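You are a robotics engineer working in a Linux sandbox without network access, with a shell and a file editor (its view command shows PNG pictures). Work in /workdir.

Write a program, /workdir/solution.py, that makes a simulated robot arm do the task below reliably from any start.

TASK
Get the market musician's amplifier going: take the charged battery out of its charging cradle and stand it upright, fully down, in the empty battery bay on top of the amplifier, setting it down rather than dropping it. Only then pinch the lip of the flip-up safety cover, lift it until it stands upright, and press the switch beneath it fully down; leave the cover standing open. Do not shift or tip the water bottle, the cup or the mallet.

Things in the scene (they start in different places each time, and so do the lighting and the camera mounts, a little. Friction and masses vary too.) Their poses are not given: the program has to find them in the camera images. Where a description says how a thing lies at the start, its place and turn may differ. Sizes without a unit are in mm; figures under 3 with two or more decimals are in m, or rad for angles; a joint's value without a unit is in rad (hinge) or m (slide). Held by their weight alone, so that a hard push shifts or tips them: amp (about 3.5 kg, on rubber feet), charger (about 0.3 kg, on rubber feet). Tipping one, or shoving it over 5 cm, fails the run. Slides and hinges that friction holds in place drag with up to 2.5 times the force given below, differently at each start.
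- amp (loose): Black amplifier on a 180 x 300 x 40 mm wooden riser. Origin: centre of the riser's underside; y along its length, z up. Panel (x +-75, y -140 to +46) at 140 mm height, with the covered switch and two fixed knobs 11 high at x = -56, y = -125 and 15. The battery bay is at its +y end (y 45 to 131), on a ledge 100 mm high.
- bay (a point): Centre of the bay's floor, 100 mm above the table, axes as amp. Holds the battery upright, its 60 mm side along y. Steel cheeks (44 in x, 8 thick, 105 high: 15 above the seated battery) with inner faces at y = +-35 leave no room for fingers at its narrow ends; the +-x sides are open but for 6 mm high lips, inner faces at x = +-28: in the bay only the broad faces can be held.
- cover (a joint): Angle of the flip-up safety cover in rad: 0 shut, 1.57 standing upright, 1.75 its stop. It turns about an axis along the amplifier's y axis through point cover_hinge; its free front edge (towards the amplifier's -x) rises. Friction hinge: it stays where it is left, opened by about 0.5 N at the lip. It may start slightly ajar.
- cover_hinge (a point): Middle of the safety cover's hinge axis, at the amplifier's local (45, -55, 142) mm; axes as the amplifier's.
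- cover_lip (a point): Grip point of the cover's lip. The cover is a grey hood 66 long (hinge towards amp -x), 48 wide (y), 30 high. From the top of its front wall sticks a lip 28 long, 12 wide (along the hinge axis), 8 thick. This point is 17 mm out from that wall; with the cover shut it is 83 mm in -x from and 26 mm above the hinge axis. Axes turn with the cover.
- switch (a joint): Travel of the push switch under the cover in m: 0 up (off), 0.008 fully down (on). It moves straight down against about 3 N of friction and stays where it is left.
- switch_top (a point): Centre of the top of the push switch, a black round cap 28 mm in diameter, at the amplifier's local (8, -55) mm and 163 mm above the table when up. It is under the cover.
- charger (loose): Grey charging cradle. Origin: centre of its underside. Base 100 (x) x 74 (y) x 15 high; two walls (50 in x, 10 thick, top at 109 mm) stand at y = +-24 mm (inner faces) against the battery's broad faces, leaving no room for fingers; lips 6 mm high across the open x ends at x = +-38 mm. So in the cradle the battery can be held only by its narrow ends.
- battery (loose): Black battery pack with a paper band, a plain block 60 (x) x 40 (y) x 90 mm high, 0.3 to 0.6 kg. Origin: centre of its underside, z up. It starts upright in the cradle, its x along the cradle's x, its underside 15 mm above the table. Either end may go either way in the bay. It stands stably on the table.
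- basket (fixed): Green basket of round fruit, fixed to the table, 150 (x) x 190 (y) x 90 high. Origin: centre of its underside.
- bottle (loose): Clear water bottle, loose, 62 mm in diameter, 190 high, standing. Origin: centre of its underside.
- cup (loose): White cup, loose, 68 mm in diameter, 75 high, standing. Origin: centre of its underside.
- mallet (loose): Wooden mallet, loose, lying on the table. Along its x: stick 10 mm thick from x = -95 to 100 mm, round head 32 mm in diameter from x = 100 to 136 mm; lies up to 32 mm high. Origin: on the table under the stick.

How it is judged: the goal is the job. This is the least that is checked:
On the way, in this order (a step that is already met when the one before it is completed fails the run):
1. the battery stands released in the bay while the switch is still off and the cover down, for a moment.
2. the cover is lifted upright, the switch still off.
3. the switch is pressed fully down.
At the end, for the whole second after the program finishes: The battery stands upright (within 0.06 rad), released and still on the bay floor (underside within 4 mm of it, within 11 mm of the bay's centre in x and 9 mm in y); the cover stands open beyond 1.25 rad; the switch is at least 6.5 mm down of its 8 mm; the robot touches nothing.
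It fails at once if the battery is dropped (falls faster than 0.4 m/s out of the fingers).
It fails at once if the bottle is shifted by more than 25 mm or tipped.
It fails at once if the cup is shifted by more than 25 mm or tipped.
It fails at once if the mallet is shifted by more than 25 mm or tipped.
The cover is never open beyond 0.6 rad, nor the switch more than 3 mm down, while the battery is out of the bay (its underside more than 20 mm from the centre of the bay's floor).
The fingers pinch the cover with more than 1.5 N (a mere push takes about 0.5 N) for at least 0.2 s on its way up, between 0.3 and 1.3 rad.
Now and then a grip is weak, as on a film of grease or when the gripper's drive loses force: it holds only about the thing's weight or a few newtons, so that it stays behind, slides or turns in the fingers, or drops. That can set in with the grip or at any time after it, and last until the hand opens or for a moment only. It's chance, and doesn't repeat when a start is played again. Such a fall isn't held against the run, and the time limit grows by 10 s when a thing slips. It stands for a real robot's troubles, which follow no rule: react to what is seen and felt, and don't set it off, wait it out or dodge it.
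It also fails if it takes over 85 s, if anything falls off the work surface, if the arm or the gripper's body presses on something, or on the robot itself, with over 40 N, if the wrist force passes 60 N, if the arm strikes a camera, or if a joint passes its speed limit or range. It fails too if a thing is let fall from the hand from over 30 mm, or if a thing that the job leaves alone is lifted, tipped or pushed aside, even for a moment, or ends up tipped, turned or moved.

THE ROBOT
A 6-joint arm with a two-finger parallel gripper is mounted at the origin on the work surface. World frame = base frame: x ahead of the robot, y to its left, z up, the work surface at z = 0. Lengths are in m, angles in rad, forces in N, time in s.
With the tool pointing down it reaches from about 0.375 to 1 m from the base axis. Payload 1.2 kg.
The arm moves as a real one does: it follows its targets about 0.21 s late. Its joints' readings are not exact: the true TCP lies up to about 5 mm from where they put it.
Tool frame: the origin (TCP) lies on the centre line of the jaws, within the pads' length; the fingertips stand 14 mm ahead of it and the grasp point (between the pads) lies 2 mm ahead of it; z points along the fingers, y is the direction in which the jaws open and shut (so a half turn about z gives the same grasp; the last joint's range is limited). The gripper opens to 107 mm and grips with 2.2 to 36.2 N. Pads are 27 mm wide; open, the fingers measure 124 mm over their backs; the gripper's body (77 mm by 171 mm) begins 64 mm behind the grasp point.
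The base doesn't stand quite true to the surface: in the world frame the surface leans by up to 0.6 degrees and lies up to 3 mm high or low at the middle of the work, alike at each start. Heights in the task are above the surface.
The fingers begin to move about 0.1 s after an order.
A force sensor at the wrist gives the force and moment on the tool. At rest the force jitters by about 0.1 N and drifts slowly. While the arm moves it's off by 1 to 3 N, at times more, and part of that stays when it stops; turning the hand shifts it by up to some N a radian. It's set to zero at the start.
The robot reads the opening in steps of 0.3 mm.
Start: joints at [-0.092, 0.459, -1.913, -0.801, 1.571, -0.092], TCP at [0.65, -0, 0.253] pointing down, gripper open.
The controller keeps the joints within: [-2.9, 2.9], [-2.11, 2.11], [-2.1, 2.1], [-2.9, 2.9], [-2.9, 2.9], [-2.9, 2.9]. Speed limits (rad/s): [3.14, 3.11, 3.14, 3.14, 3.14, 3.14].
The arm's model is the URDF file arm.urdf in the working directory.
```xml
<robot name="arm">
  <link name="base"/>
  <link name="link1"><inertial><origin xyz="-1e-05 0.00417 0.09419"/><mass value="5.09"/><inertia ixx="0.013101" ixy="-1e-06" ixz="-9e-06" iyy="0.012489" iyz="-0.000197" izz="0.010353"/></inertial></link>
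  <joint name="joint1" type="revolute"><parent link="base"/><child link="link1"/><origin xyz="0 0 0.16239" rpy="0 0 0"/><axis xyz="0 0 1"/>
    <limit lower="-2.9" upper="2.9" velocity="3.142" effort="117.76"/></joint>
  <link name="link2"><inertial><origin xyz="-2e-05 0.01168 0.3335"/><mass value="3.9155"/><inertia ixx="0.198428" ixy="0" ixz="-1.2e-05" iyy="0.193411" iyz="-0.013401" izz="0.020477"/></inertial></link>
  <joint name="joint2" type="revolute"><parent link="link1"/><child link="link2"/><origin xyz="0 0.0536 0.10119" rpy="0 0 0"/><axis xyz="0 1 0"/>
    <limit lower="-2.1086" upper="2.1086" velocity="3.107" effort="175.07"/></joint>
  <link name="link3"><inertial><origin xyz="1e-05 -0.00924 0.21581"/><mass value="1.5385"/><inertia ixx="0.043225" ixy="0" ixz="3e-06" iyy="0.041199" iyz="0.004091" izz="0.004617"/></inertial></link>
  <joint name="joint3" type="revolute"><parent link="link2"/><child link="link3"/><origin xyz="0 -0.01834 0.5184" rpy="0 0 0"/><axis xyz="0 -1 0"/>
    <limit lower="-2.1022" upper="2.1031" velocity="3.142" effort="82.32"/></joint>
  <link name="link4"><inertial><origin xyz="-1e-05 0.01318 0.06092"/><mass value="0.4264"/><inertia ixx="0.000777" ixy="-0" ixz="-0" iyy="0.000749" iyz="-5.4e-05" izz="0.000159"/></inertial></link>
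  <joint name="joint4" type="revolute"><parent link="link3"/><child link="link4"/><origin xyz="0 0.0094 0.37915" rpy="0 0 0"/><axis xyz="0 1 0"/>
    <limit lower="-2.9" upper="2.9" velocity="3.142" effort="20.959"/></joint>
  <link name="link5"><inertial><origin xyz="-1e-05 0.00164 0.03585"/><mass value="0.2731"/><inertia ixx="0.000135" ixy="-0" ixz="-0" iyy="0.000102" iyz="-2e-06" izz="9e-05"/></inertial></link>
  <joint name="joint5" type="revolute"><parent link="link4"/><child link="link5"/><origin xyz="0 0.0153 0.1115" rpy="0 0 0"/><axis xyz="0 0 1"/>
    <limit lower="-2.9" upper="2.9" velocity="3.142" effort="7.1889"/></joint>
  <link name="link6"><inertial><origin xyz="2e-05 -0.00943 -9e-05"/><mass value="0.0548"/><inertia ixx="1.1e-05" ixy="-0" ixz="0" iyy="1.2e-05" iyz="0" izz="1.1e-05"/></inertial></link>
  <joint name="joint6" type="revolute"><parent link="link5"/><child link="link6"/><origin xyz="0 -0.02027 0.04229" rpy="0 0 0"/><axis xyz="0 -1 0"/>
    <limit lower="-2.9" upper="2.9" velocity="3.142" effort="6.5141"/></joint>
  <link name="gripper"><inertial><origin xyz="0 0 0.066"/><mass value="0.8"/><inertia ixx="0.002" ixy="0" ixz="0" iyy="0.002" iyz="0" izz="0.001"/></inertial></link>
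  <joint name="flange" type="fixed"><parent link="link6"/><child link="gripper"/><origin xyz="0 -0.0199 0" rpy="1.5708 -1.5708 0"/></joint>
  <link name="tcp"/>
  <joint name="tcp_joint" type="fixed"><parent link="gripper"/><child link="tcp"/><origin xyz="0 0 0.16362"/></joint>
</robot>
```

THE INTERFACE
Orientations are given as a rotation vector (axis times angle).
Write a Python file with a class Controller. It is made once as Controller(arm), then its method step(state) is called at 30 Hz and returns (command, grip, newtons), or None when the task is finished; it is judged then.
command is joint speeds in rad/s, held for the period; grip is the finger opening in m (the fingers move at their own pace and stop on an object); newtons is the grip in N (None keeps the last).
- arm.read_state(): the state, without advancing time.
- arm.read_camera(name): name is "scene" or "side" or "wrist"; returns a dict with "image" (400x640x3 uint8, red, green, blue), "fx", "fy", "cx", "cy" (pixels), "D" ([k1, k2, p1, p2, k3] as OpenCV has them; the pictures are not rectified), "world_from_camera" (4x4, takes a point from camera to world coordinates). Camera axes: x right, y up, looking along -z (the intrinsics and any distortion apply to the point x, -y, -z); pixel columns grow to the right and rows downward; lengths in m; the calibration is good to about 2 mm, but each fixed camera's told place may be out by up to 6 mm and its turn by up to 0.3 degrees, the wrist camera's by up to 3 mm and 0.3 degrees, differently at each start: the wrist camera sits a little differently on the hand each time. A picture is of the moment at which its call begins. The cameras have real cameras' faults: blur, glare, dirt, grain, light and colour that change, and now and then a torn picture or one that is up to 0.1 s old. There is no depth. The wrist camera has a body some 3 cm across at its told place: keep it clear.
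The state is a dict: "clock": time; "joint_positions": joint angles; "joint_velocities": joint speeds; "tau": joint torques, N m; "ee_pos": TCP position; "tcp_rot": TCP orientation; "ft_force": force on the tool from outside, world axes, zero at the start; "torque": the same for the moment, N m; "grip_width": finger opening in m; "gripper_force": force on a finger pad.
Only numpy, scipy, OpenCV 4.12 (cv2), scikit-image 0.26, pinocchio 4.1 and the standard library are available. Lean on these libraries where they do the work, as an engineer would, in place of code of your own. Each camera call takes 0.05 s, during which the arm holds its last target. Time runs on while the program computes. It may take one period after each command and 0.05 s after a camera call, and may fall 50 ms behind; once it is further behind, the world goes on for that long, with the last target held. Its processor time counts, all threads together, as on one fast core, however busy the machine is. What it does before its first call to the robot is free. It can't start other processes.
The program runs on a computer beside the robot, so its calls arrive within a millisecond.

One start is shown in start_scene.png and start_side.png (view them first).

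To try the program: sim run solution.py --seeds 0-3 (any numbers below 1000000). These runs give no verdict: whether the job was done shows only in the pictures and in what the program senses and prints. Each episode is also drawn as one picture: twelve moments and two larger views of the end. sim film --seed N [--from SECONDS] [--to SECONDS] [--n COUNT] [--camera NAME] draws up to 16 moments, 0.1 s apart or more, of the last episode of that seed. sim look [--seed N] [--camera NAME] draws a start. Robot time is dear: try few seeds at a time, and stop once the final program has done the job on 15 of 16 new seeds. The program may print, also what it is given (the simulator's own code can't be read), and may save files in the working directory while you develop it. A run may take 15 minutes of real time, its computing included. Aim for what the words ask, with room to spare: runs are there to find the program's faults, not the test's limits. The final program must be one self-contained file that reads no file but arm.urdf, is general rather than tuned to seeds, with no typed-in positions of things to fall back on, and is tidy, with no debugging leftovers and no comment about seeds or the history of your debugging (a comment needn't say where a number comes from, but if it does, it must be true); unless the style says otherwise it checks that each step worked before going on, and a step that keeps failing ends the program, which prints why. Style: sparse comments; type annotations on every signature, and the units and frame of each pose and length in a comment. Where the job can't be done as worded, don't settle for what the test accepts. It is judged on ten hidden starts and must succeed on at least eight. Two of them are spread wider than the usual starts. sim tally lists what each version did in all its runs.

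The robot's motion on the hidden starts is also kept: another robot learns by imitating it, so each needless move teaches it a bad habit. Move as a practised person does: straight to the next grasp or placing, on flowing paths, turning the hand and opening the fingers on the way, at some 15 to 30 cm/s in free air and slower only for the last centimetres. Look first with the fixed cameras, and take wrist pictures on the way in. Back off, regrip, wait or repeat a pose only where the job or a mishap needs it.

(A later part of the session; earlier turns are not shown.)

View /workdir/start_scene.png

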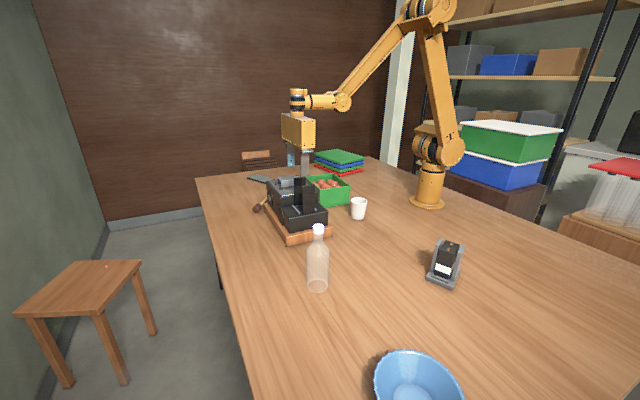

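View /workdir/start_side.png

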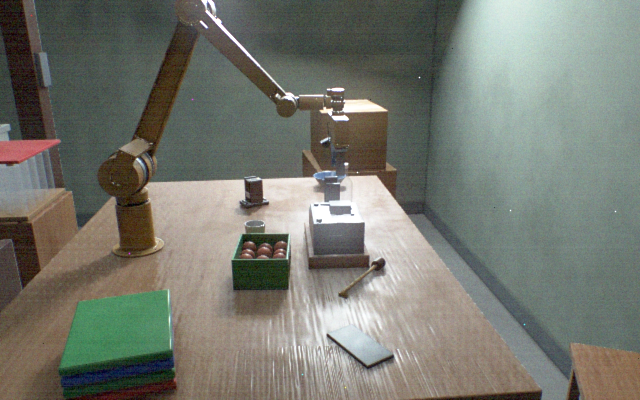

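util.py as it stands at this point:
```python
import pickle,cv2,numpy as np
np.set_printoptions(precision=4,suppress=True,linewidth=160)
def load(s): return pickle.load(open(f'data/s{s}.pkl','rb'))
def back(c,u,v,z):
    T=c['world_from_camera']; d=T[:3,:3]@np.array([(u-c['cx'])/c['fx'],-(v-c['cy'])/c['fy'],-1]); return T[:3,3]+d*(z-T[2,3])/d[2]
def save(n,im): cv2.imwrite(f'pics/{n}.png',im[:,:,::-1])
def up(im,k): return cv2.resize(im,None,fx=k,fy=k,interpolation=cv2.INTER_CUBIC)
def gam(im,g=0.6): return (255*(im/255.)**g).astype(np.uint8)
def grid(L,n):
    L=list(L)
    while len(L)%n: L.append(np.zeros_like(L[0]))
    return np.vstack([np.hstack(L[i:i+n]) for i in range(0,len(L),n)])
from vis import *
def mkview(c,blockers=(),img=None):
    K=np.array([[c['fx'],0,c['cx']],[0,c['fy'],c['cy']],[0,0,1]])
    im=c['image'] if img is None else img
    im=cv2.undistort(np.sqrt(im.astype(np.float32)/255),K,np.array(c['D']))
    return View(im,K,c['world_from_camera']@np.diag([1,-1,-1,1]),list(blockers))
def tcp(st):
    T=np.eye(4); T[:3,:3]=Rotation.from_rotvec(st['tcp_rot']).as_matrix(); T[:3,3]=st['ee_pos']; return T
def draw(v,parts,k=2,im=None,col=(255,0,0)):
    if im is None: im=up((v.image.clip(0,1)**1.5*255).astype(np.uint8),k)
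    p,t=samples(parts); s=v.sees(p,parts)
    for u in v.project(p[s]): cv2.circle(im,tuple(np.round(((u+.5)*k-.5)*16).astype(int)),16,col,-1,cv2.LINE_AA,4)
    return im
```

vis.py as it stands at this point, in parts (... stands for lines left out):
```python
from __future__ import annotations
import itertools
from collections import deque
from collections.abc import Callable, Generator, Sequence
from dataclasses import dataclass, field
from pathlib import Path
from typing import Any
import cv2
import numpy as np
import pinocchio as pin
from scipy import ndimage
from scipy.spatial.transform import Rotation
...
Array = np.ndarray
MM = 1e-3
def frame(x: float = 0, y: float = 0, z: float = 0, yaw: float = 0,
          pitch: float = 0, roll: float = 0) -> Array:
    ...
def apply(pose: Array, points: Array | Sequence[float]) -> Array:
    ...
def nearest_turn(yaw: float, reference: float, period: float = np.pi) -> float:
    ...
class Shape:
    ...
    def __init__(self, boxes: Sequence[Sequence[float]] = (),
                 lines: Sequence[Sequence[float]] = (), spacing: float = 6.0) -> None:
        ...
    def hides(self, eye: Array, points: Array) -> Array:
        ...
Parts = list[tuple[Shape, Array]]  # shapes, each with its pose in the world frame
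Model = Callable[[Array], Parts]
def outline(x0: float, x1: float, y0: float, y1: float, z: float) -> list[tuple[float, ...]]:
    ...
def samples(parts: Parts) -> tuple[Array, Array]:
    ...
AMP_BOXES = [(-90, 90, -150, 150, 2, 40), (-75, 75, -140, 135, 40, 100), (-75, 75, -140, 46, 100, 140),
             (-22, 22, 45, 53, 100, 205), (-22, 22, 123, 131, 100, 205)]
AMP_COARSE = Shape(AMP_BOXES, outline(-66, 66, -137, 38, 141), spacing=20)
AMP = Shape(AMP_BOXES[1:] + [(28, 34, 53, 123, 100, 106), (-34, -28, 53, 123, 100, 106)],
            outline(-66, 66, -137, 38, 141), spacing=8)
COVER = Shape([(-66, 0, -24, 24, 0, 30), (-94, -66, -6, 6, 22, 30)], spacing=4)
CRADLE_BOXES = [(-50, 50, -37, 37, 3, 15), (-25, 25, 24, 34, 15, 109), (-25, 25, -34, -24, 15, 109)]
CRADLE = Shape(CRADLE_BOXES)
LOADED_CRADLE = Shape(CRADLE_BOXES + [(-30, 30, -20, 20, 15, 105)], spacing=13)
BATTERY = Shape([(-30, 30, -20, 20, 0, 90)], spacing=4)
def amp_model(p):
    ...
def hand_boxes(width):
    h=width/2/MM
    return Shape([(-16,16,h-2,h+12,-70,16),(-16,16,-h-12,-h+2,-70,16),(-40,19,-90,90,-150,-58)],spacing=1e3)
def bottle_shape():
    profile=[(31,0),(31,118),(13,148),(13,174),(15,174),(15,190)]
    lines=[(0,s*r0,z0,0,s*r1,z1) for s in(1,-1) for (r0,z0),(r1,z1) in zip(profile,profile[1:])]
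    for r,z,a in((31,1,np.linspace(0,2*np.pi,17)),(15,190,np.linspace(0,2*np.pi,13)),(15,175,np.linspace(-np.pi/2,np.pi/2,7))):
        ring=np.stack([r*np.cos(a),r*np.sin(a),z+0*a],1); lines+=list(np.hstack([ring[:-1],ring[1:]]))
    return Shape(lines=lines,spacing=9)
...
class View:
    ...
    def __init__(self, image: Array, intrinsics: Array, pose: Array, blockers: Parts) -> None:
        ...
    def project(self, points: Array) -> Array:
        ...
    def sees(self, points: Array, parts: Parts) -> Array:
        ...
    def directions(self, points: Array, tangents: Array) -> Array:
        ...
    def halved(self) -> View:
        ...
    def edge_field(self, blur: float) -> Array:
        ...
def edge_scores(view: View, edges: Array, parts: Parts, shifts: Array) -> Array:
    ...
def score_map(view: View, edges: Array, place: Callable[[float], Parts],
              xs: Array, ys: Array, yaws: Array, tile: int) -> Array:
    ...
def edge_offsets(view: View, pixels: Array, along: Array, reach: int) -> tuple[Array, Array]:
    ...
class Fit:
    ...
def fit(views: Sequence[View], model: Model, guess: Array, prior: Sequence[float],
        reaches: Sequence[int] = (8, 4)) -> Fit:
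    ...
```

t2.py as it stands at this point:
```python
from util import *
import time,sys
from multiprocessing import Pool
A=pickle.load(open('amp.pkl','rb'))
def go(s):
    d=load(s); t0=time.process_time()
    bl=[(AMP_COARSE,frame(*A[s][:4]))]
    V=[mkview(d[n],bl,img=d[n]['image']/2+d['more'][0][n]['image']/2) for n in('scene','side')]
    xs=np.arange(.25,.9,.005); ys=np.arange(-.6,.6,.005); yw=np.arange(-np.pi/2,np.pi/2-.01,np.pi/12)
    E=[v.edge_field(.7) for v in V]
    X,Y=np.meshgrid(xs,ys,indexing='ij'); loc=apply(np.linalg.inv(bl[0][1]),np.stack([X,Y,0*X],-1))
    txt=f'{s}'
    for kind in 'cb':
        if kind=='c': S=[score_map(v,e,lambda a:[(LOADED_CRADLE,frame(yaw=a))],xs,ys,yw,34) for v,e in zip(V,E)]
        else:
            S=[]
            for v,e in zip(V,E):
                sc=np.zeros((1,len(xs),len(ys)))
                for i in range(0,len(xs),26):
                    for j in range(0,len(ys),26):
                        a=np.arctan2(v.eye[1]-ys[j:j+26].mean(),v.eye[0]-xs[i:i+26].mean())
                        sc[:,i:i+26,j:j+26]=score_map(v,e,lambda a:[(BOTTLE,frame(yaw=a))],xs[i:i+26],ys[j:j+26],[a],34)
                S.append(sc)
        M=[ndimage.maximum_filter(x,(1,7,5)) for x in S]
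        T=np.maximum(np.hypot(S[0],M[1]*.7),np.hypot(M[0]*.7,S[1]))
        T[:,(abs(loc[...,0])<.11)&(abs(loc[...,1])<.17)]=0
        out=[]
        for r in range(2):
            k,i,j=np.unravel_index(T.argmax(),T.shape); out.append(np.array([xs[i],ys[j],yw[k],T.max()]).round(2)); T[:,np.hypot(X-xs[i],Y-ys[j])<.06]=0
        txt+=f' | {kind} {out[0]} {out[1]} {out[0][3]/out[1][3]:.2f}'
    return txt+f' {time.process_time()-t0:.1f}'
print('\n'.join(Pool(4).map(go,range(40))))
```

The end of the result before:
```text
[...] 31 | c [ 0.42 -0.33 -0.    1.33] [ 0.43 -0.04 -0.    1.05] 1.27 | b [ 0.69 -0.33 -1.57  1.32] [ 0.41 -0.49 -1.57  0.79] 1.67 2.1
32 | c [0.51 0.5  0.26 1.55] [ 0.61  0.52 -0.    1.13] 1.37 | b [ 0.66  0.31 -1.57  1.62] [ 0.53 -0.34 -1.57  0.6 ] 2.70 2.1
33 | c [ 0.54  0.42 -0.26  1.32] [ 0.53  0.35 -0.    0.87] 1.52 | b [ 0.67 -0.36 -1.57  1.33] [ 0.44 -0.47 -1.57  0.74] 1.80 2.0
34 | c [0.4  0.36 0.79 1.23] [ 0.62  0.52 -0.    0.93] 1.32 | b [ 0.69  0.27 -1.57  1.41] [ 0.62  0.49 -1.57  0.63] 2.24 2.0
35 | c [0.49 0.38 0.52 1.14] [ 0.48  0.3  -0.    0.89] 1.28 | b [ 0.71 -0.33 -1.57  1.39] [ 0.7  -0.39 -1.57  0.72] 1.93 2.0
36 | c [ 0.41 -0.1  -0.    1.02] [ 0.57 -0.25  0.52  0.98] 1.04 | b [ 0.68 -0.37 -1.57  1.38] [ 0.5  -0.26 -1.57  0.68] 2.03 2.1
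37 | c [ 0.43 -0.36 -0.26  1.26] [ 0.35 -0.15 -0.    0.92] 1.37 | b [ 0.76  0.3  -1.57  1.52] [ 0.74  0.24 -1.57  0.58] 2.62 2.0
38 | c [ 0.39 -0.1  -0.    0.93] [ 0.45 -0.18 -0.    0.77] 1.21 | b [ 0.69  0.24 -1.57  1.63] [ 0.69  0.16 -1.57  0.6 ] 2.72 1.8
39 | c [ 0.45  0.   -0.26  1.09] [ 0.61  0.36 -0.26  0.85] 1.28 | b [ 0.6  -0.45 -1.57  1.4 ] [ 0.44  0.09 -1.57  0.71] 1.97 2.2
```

```bash
cd /workdir; cat > t3.py <<'E'
from util import *
import time,sys
from multiprocessing import Pool
A=pickle.load(open('amp.pkl','rb'))
LC=Shape(CRADLE_BOXES+[(-30,30,-20,20,15,105)],spacing=6)
def cover(v,parts):
    m=np.zeros(v.image.shape[:2],np.uint8)
    for sh,T in parts:
        for lo,hi in zip(sh.low,sh.high):
            c=v.project(apply(T,np.array(list(itertools.product(*zip(lo,hi))))))
            cv2.fillConvexPoly(m,cv2.convexHull(c.round().astype(np.int32)),1)
    return m
def go(s):
    d=load(s); t0=time.process_time()
    bl=[(AMP_COARSE,frame(*A[s][:4]))]
    V=[mkview(d[n],bl,img=d[n]['image']/2+d['more'][0][n]['image']/2) for n in('scene','side')]
    xs=np.arange(.25,.9,.005); ys=np.arange(-.6,.6,.005); yw=np.arange(-np.pi/2,np.pi/2-.01,np.pi/12)
    E=[v.edge_field(.7) for v in V]
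    X,Y=np.meshgrid(xs,ys,indexing='ij'); loc=apply(np.linalg.inv(bl[0][1]),np.stack([X,Y,0*X],-1))
    S=[score_map(v,e,lambda a:[(LOADED_CRADLE,frame(yaw=a))],xs,ys,yw,34) for v,e in zip(V,E)]
    M=[ndimage.maximum_filter(x,(1,7,5)) for x in S]
    T=np.maximum(np.hypot(S[0],M[1]*.7),np.hypot(M[0]*.7,S[1]))
    T[:,(abs(loc[...,0])<.13)&(abs(loc[...,1])<.19)]=0
    out=[]; H=[cover(v,bl) for v in V]
    for r in range(12):
        k,i,j=np.unravel_index(T.argmax(),T.shape); row=[xs[i],ys[j],yw[k],T.max()]; T[:,np.hypot(X-xs[i],Y-ys[j])<.03]=0
        for v,h,e in zip(V,H,E):
            md=lambda p:[(LC,frame(p[0],p[1],0,p[2]))]
            f=fit([v],md,np.array(row[:3]),[.015,.015,.2],(4,2))
            m=cover(v,md(f.params)); ring=cv2.dilate(m,np.ones((9,9)))>m; vis=((m>h).sum()+1)/(m.sum()+1)
            a=v.image[m>h]; b=v.image[ring&(h==0)]
            if len(a)<20 or len(b)<20: row+=[0]*6; continue
            a_=np.log(np.median(a,0)+.01); b_=np.log(np.median(b,0)+.01)
            row+=[vis,f.support,edge_scores(v,e,md(f.params),np.zeros((1,3)))[0],b_[0]-a_[0],a_[1]-(a_[0]+a_[2])/2,a_[0]-a_[2]]
        out.append(row)
    return np.array(out)
R=Pool(4).map(go,range(40)); pickle.dump(R,open('cand.pkl','wb'))
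for s in (0,4,5,7,10,11,16,18,24,28,36,38,39): print(s);print(R[s][:5].round(2))
E
OMP_NUM_THREADS=1 python t3.py
```

```text
0
[[ 0.6  -0.39 -0.52  1.13  1.    0.24  1.07  0.11  0.02  0.05  1.    0.31  2.06  0.46  0.    0.11]
 [ 0.45 -0.14 -0.    1.09  0.67  0.17  0.    0.01  0.02  0.27  1.    0.28  1.59  0.22  0.01  0.16]
 [ 0.47 -0.   -0.52  0.77  0.73  0.26  0.8  -0.06  0.01  0.11  1.    0.15  0.25 -0.    0.01  0.09]
 [ 0.45 -0.18 -0.    0.77  0.75  0.15  0.    0.    0.02  0.27  1.    0.27  0.92  0.19  0.01  0.16]
 [ 0.39  0.44 -0.    0.75  1.    0.14  0.22 -0.01  0.02  0.27  1.    0.24  0.76 -0.07  0.01  0.04]]
4
[[ 0.62 -0.34 -0.26  1.14  0.25  0.21  0.59  0.14  0.01  0.04  0.62  0.28  1.58  0.17  0.01  0.25]
 [ 0.49  0.07 -0.    0.95  1.    0.16  0.48  0.08  0.12  0.17  1.    0.25  1.04  0.23  0.01  0.29]
 [ 0.42 -0.12 -0.    0.87  1.    0.16  0.04  0.01  0.01  0.27  1.    0.25  1.24  0.23 -0.01  0.25]
 [ 0.58 -0.31 -0.26  0.82  0.17  0.27  0.52  0.18  0.03  0.07  0.6   0.25  0.69  0.14  0.    0.18]
 [ 0.41 -0.05 -0.    0.82  1.    0.21  0.9  -0.04 -0.01  0.21  1.    0.28  0.88  0.22 -0.01  0.24]]
5
[[ 0.4   0.41 -0.52  0.95  1.    0.2   1.21  0.15  0.01  0.09  1.    0.24  1.19  0.4  -0.01  0.13]
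 [ 0.67 -0.32 -0.26  0.76  1.    0.27  0.88  0.05  0.03  0.29  1.    0.21  0.3  -0.01 -0.    0.15]
 [ 0.38  0.03 -0.52  0.74  0.96  0.23  1.05 -0.04 -0.01  0.18  1.    0.15  0.71  0.05  0.    0.19]
 [ 0.34  0.41 -0.    0.74  1.    0.15  0.05  0.   -0.    0.28  1.    0.25  0.74 -0.18  0.    0.19]
 [ 0.63  0.57 -0.    0.71  1.    0.11  0.02 -0.01  0.02  0.26  0.24  0.32  0.73  0.12  0.01  0.09]]
7
[[ 0.44 -0.37 -0.26  1.07  0.8   0.21  0.74  0.12 -0.01  0.06  1.    0.29  1.81  0.42  0.02  0.1 ]
 [ 0.74  0.49 -0.26  0.99  1.    0.12  0.2  -0.01 -0.02  0.3   0.23  0.28  0.53 -0.01  0.02 -0.  ]
 [ 0.75  0.54 -0.26  0.86  1.    0.1   0.   -0.   -0.02  0.3   0.34  0.21  0.19  0.    0.02  0.01]
 [ 0.4  -0.14 -0.    0.85  1.    0.09  0.   -0.   -0.02  0.29  1.    0.3   1.27  0.12  0.01  0.09]
 [ 0.43 -0.43 -0.    0.83  0.83  0.2   0.1   0.08 -0.01  0.06  1.    0.26  0.91  0.43  0.02  0.1 ]]
10
[[ 0.39 -0.1  -0.    1.23  1.    0.16  0.02 -0.    0.01  0.24  1.    0.29  1.51  0.1   0.    0.05]
 [ 0.4  -0.38 -0.    1.2   0.83  0.23  0.92 -0.   -0.01  0.04  1.    0.28  1.68  0.14  0.    0.04]
 [ 0.43  0.03 -0.52  0.91  1.    0.22  0.86 -0.02  0.    0.23  1.    0.1   0.    0.04  0.    0.05]
 [ 0.7   0.28 -0.52  0.78  0.77  0.19  0.81 -0.01 -0.01  0.14  0.11  0.16  0.    0.11  0.01  0.05]
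 [ 0.4  -0.02 -0.52  0.76  1.    0.24  1.09 -0.01 -0.03  0.14  1.    0.19  0.45  0.1   0.    0.04]]
11
[[ 0.37  0.42 -0.52  1.09  1.    0.23  1.6   0.17 -0.01  0.11  1.    0.29  1.2   0.36 -0.    0.06]
 [ 0.68  0.29 -0.52  0.82  0.98  0.22  0.99 -0.01 -0.02  0.23  0.68  0.14  0.32  0.01 -0.    0.05]
 [ 0.39 -0.12 -0.    0.79  0.7   0.14  0.    0.    0.01  0.34  0.87  0.29  1.72  0.22 -0.01  0.12]
 [ 0.43  0.42 -0.    0.76  1.    0.13  0.33  0.17  0.04  0.19  1.    0.23  0.66 -0.11  0.01  0.12]
 [ 0.34 -0.34  0.26  0.76  0.36  0.18  0.27  0.07  0.17  0.12  1.    0.22  0.95  0.16 -0.01  0.18]]
16
[[ 0.58 -0.23  1.05  0.98  0.87  0.2   0.58  0.14  0.02  0.07  0.61  0.25  1.65  0.37 -0.01  0.15]
 [ 0.59 -0.19 -0.52  0.84  0.76  0.23  0.89  0.16 -0.    0.07  0.53  0.21  0.49  0.33 -0.    0.15]
 [ 0.57  0.52 -0.    0.84  1.    0.14  0.17  0.01 -0.01  0.25  0.13  0.24  0.63 -0.02 -0.04  0.12]
 [ 0.58  0.57 -0.    0.76  1.    0.12  0.04 -0.   -0.01  0.24  0.25  0.16  0.54 -0.02 -0.03  0.17]
 [ 0.57 -0.26 -0.52  0.76  0.9   0.25  0.92  0.14  0.02  0.09  0.64  0.19  0.84  0.38 -0.    0.15]]
18
[[ 0.68  0.33 -0.52  0.95  0.79  0.21  1.14 -0.01  0.02  0.19  0.63  0.2   0.    0.12  0.    0.1 ]
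 [ 0.56  0.44 -0.26  0.86  1.    0.2   1.68  0.09  0.01  0.09  0.29  0.21  0.62  0.12 -0.   -0.01]
 [ 0.38 -0.13 -0.    0.8   0.28  0.16  0.01 -0.01  0.05  0.28  1.    0.24  1.22  0.09  0.02  0.16]
 [ 0.64  0.28  1.05  0.7   0.51  0.2   0.79 -0.02  0.02  0.15  0.21  0.2   0.08  0.11 -0.    0.06]
 [ 0.4  -0.53 -0.    0.69  1.    0.19  0.    0.11  0.1   0.14  1.    0.16  0.69  0.35  0.17  0.08]]
24
[[ 0.42 -0.09 -0.    1.06  0.63  0.16  0.11 -0.01  0.    0.25  1.    0.28  1.31  0.2   0.01  0.07]
 [ 0.61  0.33 -0.    0.9   1.    0.11  0.14 -0.    0.    0.27  0.06  0.45  0.   -0.02  0.    0.06]
 [ 0.56 -0.41 -0.52  0.88  0.37  0.21  0.81  0.04 -0.03  0.07  0.76  0.27  1.61  0.26  0.01  0.06]
 [ 0.54  0.38 -0.79  0.85  1.    0.16  0.    0.    0.    0.28  0.78  0.24  0.82 -0.28  0.01  0.08]
 [ 0.29  0.35 -0.    0.81  1.    0.13  0.13  0.01  0.    0.29  1.    0.21  0.95 -0.04  0.01  0.11]]
28
[[ 0.39  0.   -0.    1.05  0.63  0.19  0.29 -0.01  0.03  0.23  0.97  0.27  1.17  0.24  0.01  0.16]
 [ 0.6  -0.32  0.79  1.    1.    0.2   1.06  0.14  0.03  0.06  0.96  0.27  1.47  0.35  0.02  0.15]
 [ 0.73 -0.28 -0.26  0.89  1.    0.26  1.3  -0.04  0.01  0.1   1.    0.14  0.34  0.01  0.    0.15]
 [ 0.61 -0.29  1.05  0.81  1.    0.2   1.04  0.15  0.01  0.05  0.95  0.22  1.25  0.34  0.02  0.15]
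 [ 0.44  0.17 -0.52  0.78  0.92  0.22  0.69 -0.02  0.04  0.2   0.55  0.17  0.   -0.23  0.01  0.12]]
36
[[ 0.41 -0.1  -0.    1.02  0.34  0.16  0.   -0.    0.01  0.29  1.    0.24  1.49  0.2   0.01  0.13]
 [ 0.57 -0.25  0.52  0.98  0.44  0.22  0.83  0.29  0.01  0.13  0.53  0.24  1.36  0.39  0.    0.17]
 [ 0.6   0.52 -0.    0.88  1.    0.1   0.05 -0.    0.01  0.33  0.35  0.24  0.53 -0.09 -0.01  0.09]
 [ 0.5  -0.25 -0.    0.75  0.23  0.2   0.   -0.03  0.    0.26  0.58  0.17  0.82  0.2   0.    0.16]
 [ 0.63  0.53 -1.05  0.72  1.    0.12  0.08 -0.01  0.01  0.32  0.52  0.2   0.72 -0.12 -0.03 -0.04]]
38
[[ 0.39 -0.1  -0.    0.93  0.13  0.28  0.    0.13 -0.02  0.14  1.    0.21  1.31  0.08  0.01  0.17]
 [ 0.45 -0.18 -0.    0.77  0.16  0.24  0.   -0.    0.02  0.02  0.76  0.2   0.54  0.12  0.08  0.05]
 [ 0.53 -0.19 -0.    0.75  0.34  0.19  0.33 -0.04  0.06  0.13  0.5   0.3   1.01 -0.    0.08  0.05]
 [ 0.43 -0.3  -0.    0.73  0.39  0.17  0.    0.09  0.11  0.09  0.94  0.24  0.79  0.19  0.09  0.06]
 [ 0.53  0.4   0.26  0.69  1.    0.26  1.74  0.1   0.01  0.03  0.08  0.32  0.    0.17  0.01  0.16]]
39
[[ 0.61  0.36 -0.26  0.85  0.84  0.2   1.68  0.14  0.03  0.06  0.04  0.17  0.    0.05 -0.   -0.04]
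 [ 0.6  -0.46 -0.26  0.83  1.    0.19  0.7  -0.15  0.06  0.29  1.    0.2   0.93  0.02  0.01  0.03]
 [ 0.43 -0.01 -0.26  0.76  0.16  0.28  0.28 -0.    0.05  0.26  0.93  0.27  1.58  0.18 -0.01  0.05]
 [ 0.36 -0.57 -0.52  0.76  1.    0.22  1.02  0.06  0.05  0.13  1.    0.11  0.27 -0.01 -0.01  0.11]
 [ 0.63  0.54 -0.    0.72  1.    0.12  0.08  0.    0.04  0.27  0.14  0.28  0.43  0.01 -0.   -0.02]]
```

```bash
cd /workdir; python - <<'E'
from util import *
import re
s=open('vis.py').read()
a=s.index('def bottle_shape'); b=s.index('#END')
s=s[:a]+'''def turned_shape(profile, rings):
    lines=[(0,s*r0,z0,0,s*r1,z1) for s in(1,-1) for (r0,z0),(r1,z1) in zip(profile,profile[1:])]
    for r,z,arc in rings:
        a=np.linspace(-arc/2,arc/2,round(r*arc/9)+1)
        ring=np.stack([r*np.cos(a),r*np.sin(a),z+0*a],1); lines+=list(np.hstack([ring[:-1],ring[1:]]))
    return Shape(lines=lines,spacing=9)
BOTTLE=turned_shape([(31,0),(31,118),(13,148),(13,174),(15,174),(15,190)],[(31,1,2*np.pi),(15,190,2*np.pi),(15,175,np.pi)])
CUP=turned_shape([(27,0),(34,75)],[(27,0,np.pi),(34,75,2*np.pi)])
'''+s[b:]
open('vis.py','w').write(s)
s=open('t2.py').read()
s=s.replace("in 'cb'","in 'u'").replace('BOTTLE','CUP')
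s=s.replace("        txt+=","        for q,v in enumerate(V):\n            u=v.project(np.array([*out[0][:2],.04])).astype(int).clip(30,360); cv2.imwrite(f'/tmp/c{s}_{q}.png',draw(v,[(CUP,frame(*P,0,np.arctan2(*(v.eye[:2]-P)[::-1])))],4)[u[1]*4-100:u[1]*4+100,u[0]*4-100:u[0]*4+100,::-1])\n        txt+=").replace("out.append(np.array([xs[i]","P=np.array([xs[i],ys[j]]) if r==0 else P; out.append(np.array([xs[i]")
open('t4.py','w').write(s)
E
OMP_NUM_THREADS=1 python t4.py; python -c "
from util import *
save('b',grid([cv2.imread(f'/tmp/c{s}_{q}.png')[:,:,::-1] for s in range(12) for q in (0,1)],8))"
```

View /workdir/pics/b.png

```text
0 | u [ 0.45 -0.05 -1.57  1.41] [ 0.61 -0.32 -1.57  0.8 ] 1.76 0.4
1 | u [ 0.37  0.03 -1.57  1.05] [ 0.71  0.3  -1.57  0.82] 1.28 0.3
2 | u [ 0.47  0.03 -1.57  1.46] [ 0.41  0.18 -1.57  0.76] 1.92 0.2
3 | u [ 0.45 -0.   -1.57  1.42] [ 0.55 -0.36 -1.57  1.02] 1.39 0.4
4 | u [ 0.41 -0.03 -1.57  1.47] [ 0.62 -0.27 -1.57  0.82] 1.79 0.3
5 | u [ 0.36  0.02 -1.57  1.19] [ 0.6  -0.33 -1.57  0.65] 1.83 0.2
6 | u [ 0.45 -0.11 -1.57  1.13] [ 0.4  -0.16 -1.57  0.69] 1.64 0.4
7 | u [ 0.4  -0.04 -1.57  1.47] [ 0.43 -0.3  -1.57  0.97] 1.52 0.2
8 | u [ 0.71  0.31 -1.57  0.89] [ 0.48  0.35 -1.57  0.73] 1.22 0.2
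9 | u [ 0.39 -0.13 -1.57  1.46] [ 0.56 -0.23 -1.57  0.71] 2.06 0.4
10 | u [ 0.39 -0.03 -1.57  1.51] [ 0.71  0.3  -1.57  0.77] 1.96 0.3
11 | u [ 0.4  -0.04 -1.57  1.08] [ 0.68  0.28 -1.57  0.76] 1.42 0.2
12 | u [ 0.43  0.07 -1.57  1.45] [ 0.72  0.24 -1.57  1.  ] 1.45 0.2
13 | u [ 0.49 -0.09 -1.57  1.3 ] [ 0.68  0.27 -1.57  0.86] 1.51 0.2
14 | u [ 0.41 -0.06 -1.57  1.34] [ 0.46  0.5  -1.57  0.79] 1.70 0.2
15 | u [ 0.44 -0.01 -1.57  1.08] [ 0.71  0.34 -1.57  0.83] 1.30 0.2
16 | u [ 0.41  0.1  -1.57  1.13] [ 0.69  0.22 -1.57  0.92] 1.23 0.2
17 | u [ 0.38 -0.12 -1.57  1.36] [ 0.5  -0.33 -1.57  0.72] 1.89 0.2
18 | u [ 0.37 -0.05 -1.57  1.12] [ 0.65  0.29 -1.57  0.98] 1.14 0.2
19 | u [ 0.4  -0.05 -1.57  1.63] [ 0.51  0.4  -1.57  0.67] 2.43 0.2
20 | u [ 0.42 -0.06 -1.57  0.93] [ 0.42  0.   -1.57  0.76] 1.22 0.2
21 | u [ 0.39  0.05 -1.57  1.41] [ 0.43  0.27 -1.57  0.93] 1.52 0.3
22 | u [ 0.39  0.11 -1.57  1.39] [ 0.46  0.42 -1.57  0.89] 1.56 0.2
23 | u [ 0.36  0.08 -1.57  1.4 ] [ 0.5   0.28 -1.57  0.78] 1.79 0.2
24 | u [ 0.41  0.03 -1.57  1.4 ] [ 0.62  0.45 -1.57  0.83] 1.69 0.2
25 | u [ 0.41 -0.   -1.57  1.39] [ 0.67  0.21 -1.57  0.78] 1.78 0.2
26 | u [ 0.42  0.06 -1.57  1.53] [ 0.4  -0.38 -1.57  0.72] 2.12 0.2
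27 | u [ 0.41 -0.14 -1.57  1.05] [ 0.73  0.29 -1.57  0.68] 1.54 0.2
28 | u [ 0.39  0.11 -1.57  1.19] [ 0.6  -0.25 -1.57  0.9 ] 1.32 0.2
29 | u [ 0.45 -0.01 -1.57  1.41] [ 0.45 -0.4  -1.57  1.06] 1.33 0.2
30 | u [ 0.39  0.1  -1.57  0.98] [ 0.41  0.23 -1.57  0.75] 1.31 0.2
31 | u [ 0.43  0.05 -1.57  1.49] [ 0.42 -0.25 -1.57  0.84] 1.77 0.2
32 | u [ 0.66  0.31 -1.57  0.77] [ 0.48  0.46 -1.57  0.77] 1.00 0.2
33 | u [ 0.44 -0.05 -1.57  1.26] [ 0.54  0.52 -1.57  0.78] 1.62 0.2
34 | u [ 0.46 -0.09 -1.57  0.78] [ 0.69  0.27 -1.57  0.71] 1.10 0.2
35 | u [ 0.4   0.14 -1.57  1.55] [ 0.71 -0.33 -1.57  0.71] 2.18 0.2
36 | u [ 0.4  -0.01 -1.57  1.2 ] [ 0.68 -0.37 -1.57  0.78] 1.54 0.2
37 | u [ 0.34 -0.06 -1.57  1.27] [ 0.42 -0.28 -1.57  0.78] 1.63 0.3
38 | u [ 0.38 -0.02 -1.57  0.94] [ 0.66  0.18 -1.57  0.74] 1.27 0.2
39 | u [ 0.44  0.11 -1.57  1.24] [ 0.44  0.03 -1.57  0.83] 1.49 0.2
```

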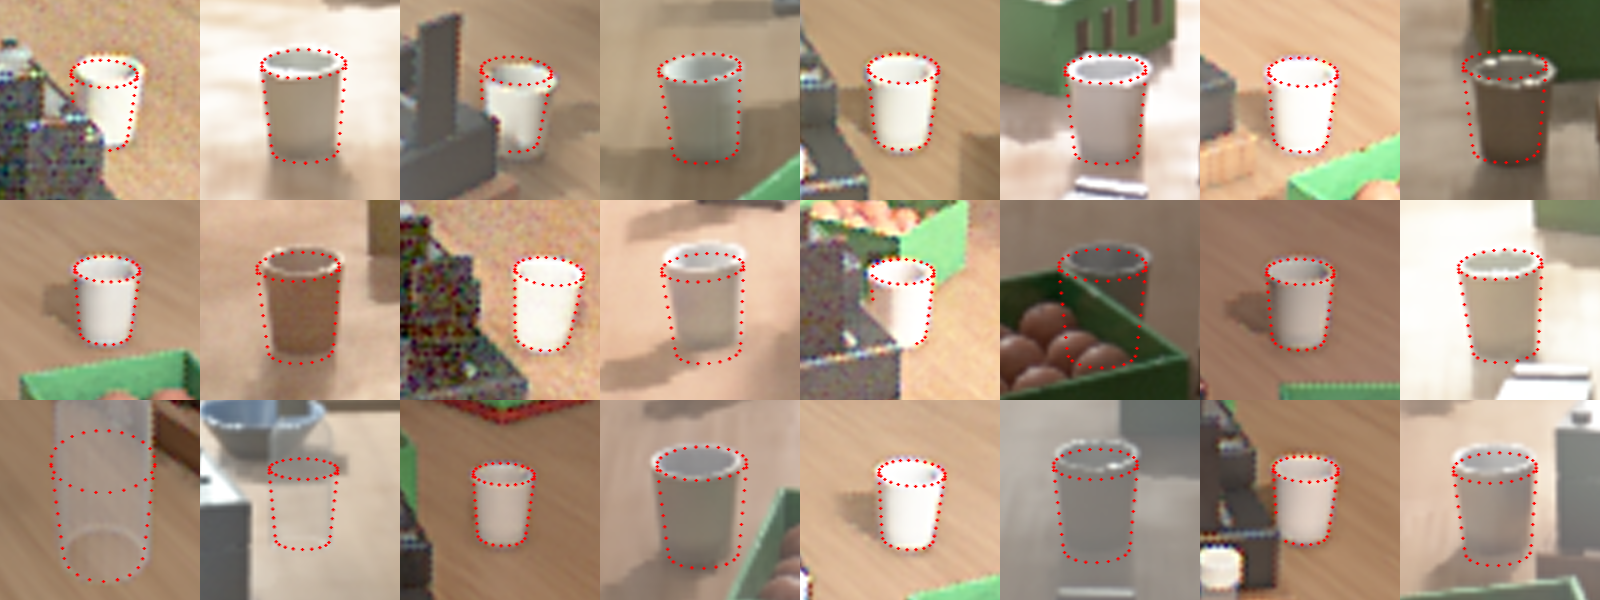

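```bash
cd /workdir; cat > t5.py <<'E'
from util import *
X=11.5
def fingers(w):
    L=[]
    for s in(1,-1):
        L+=[(X,s*(w+3.3),14,X,s*(w+8.6),14),(X,s*(w+8.6),14,X,s*(w+8.6),-50),(X,s*(w+3.3),14,X,s*(w+3.3),-50)]
    return Shape(lines=L,spacing=1.5)
F=fingers(53.3); acc=0; P=[]
for s in range(40):
    d=load(s); T=tcp(d['state']); W=mkview(d['wrist'])
    md=lambda p:[(F,T@frame(*p))]
    e=W.edge_field(1); g=np.arange(-.005,.0051,.0005); sh=np.array(list(itertools.product(g,g,g)))
    sc=edge_scores(W,e,md([0,0,0]),sh@T[:3,:3].T); p=sh[sc.argmax()]
    f=fit([W],md,p,[.003]*3,(4,2)); P.append(f.params); print(s,p*1e3,f.params*1e3,round(f.support,2),f.spread*1e3)
    # warp onto the nominal view via the plane x=X
    q=np.array([[X,-60,14],[X,60,14],[X,-60,-50],[X,60,-50]])*1e-3
    H=cv2.getPerspectiveTransform(W.project(apply(T@frame(*f.params),q)).astype('f4'),W.project(apply(T,q)).astype('f4'))
    acc=acc+cv2.warpPerspective(W.image,H,(640,400))/40
print(np.mean(P,0)*1e3,np.std(P,0)*1e3)
W.image=acc; im=draw(W,md([0,0,0]),5); a=up((acc.clip(0,1)**1.5*255).astype('u1'),5)
save('a',np.vstack([np.hstack([x[1150:,500:1300],x[1150:,2500:]]) for x in (im,a)]))
E
python t5.py
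```

View /workdir/pics/a.png

```text
0 [-0.   1.   0.5] [ 0.2025  0.74   -0.7877] 0.26 [0.117  0.1077 0.9081]
1 [0.5 3.5 3. ] [0.4452 3.6555 2.3838] 0.27 [0.1365 0.1024 1.0388]
2 [-0.5  0.5 -0. ] [-0.8924  0.2374  1.023 ] 0.2 [0.1243 0.1037 0.9618]
3 [ 2. -0. -1.] [ 1.5889  0.073  -0.5021] 0.28 [0.119  0.0985 0.9827]
4 [ 2. -0.  3.] [2.1042 0.0487 2.4876] 0.25 [0.1129 0.0994 1.548 ]
5 [3.5 0.5 2. ] [3.5708 0.8038 1.6694] 0.26 [0.1274 0.1078 0.9109]
6 [ 1.5  1.  -2. ] [ 1.4454  0.7818 -2.0535] 0.24 [0.1179 0.1075 0.8557]
7 [ 2.  -1.  -1.5] [ 1.5324 -0.8957 -0.5955] 0.3 [0.1122 0.0956 0.8784]
8 [ 0.5 -1.  -0. ] [ 0.3264 -0.7734  0.4545] 0.25 [0.1209 0.1124 0.9129]
9 [ 1.5  1.  -0.5] [ 1.4158  1.0701 -0.0958] 0.24 [0.1224 0.0999 0.9906]
10 [-0.  -2.   1.5] [-0.2055 -2.0091  1.7005] 0.31 [0.11   0.0945 0.8692]
11 [-0.5  1.  -0. ] [-0.6975  0.918   0.9721] 0.21 [0.1335 0.1084 0.9008]
12 [-0.5  3.5  4. ] [-0.4653  3.6188  5.3246] 0.28 [0.1273 0.1014 1.1217]
13 [4.5 2.5 3. ] [4.5939 2.7204 2.4385] 0.35 [0.1152 0.0937 1.1753]
14 [-2.5  4.5  3. ] [-3.0196  4.3486  4.1417] 0.23 [0.1359 0.0998 1.2759]
15 [ 2. -3. -2.] [ 1.8336 -2.7372 -1.7937] 0.25 [0.1186 0.103  0.8604]
16 [2.5 1.  5. ] [2.5174 1.0884 4.791 ] 0.32 [0.1082 0.0968 1.3372]
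17 [ 3.  -0.5 -1.5] [ 3.1096 -0.6687 -1.4068] 0.25 [0.1081 0.1023 0.9153]
18 [2.5 2.  3.5] [2.6165 2.0101 3.1577] 0.31 [0.1181 0.0968 1.0059]
19 [ 1.  -2.   0.5] [ 0.5105 -1.7889  1.1984] 0.22 [0.1166 0.1002 0.9935]
20 [ 1.5 -0.  -1. ] [ 1.4064 -0.0293 -0.7719] 0.26 [0.1229 0.1008 0.9296]
21 [ 2.5 -0.  -0.5] [ 2.4447 -0.0277 -0.4415] 0.26 [0.1104 0.0979 0.9246]
22 [0.5 0.5 2. ] [0.6105 0.39   1.0578] 0.23 [0.1217 0.1053 0.8468]
23 [ 1.  -0.  -3.5] [ 0.614   0.1573 -2.2027] 0.27 [0.1124 0.1024 0.8381]
24 [ 4.  -2.5  1. ] [ 3.9299 -2.1756  1.0261] 0.27 [0.1165 0.1048 0.9282]
25 [ 3.5 -0.5  4.5] [ 3.3121 -0.1276  5.975 ] 0.26 [0.1144 0.0969 1.1848]
26 [-1.  -1.  -0.5] [-0.9682 -1.1931 -0.4332] 0.23 [0.1218 0.1079 0.8511]
27 [2.  1.5 1. ] [1.8891 1.7449 0.9228] 0.27 [0.1228 0.1053 0.8968]
28 [ 3.  -1.5  1.5] [ 2.6408 -1.5279  1.9768] 0.21 [0.1176 0.1056 0.926 ]
29 [ 3.5 -4.  -5. ] [ 3.4129 -4.0732 -5.61  ] 0.26 [0.1006 0.0963 1.0855]
30 [ 2.5 -4.5  4. ] [ 2.5415 -4.7294  4.1423] 0.25 [0.111  0.0986 1.0801]
31 [ 3.  2. -1.] [ 2.7832  1.9505 -0.4921] 0.3 [0.1138 0.0983 1.0406]
32 [-4.5  1.5  1.5] [-4.5241  1.4258  2.5827] 0.27 [0.1135 0.0931 1.0631]
33 [ 4.  -0.   1.5] [ 3.9967 -0.0463  1.3126] 0.26 [0.1119 0.1082 0.8942]
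34 [-0.  -1.5 -1. ] [-0.2258 -1.3483 -0.3298] 0.23 [0.1214 0.113  0.8318]
35 [-0.   0.5  1. ] [-0.1711  0.7229  1.8875] 0.24 [0.1301 0.1046 0.8797]
36 [1.5 1.  2. ] [1.6891 1.1417 2.3461] 0.26 [0.1215 0.1026 0.9101]
37 [ 1.  -1.   1.5] [ 0.7999 -0.7481  1.9303] 0.26 [0.1161 0.1041 0.8569]
38 [-0.   0.5 -0.5] [-0.1173  0.572  -0.2522] 0.25 [0.1275 0.1051 0.8985]
39 [2.5 1.  0.5] [2.5506 1.257  0.1634] 0.26 [0.1154 0.1026 0.9118]
[1.2787 0.1644 0.9824] [1.8595 1.8707 2.2154]
```

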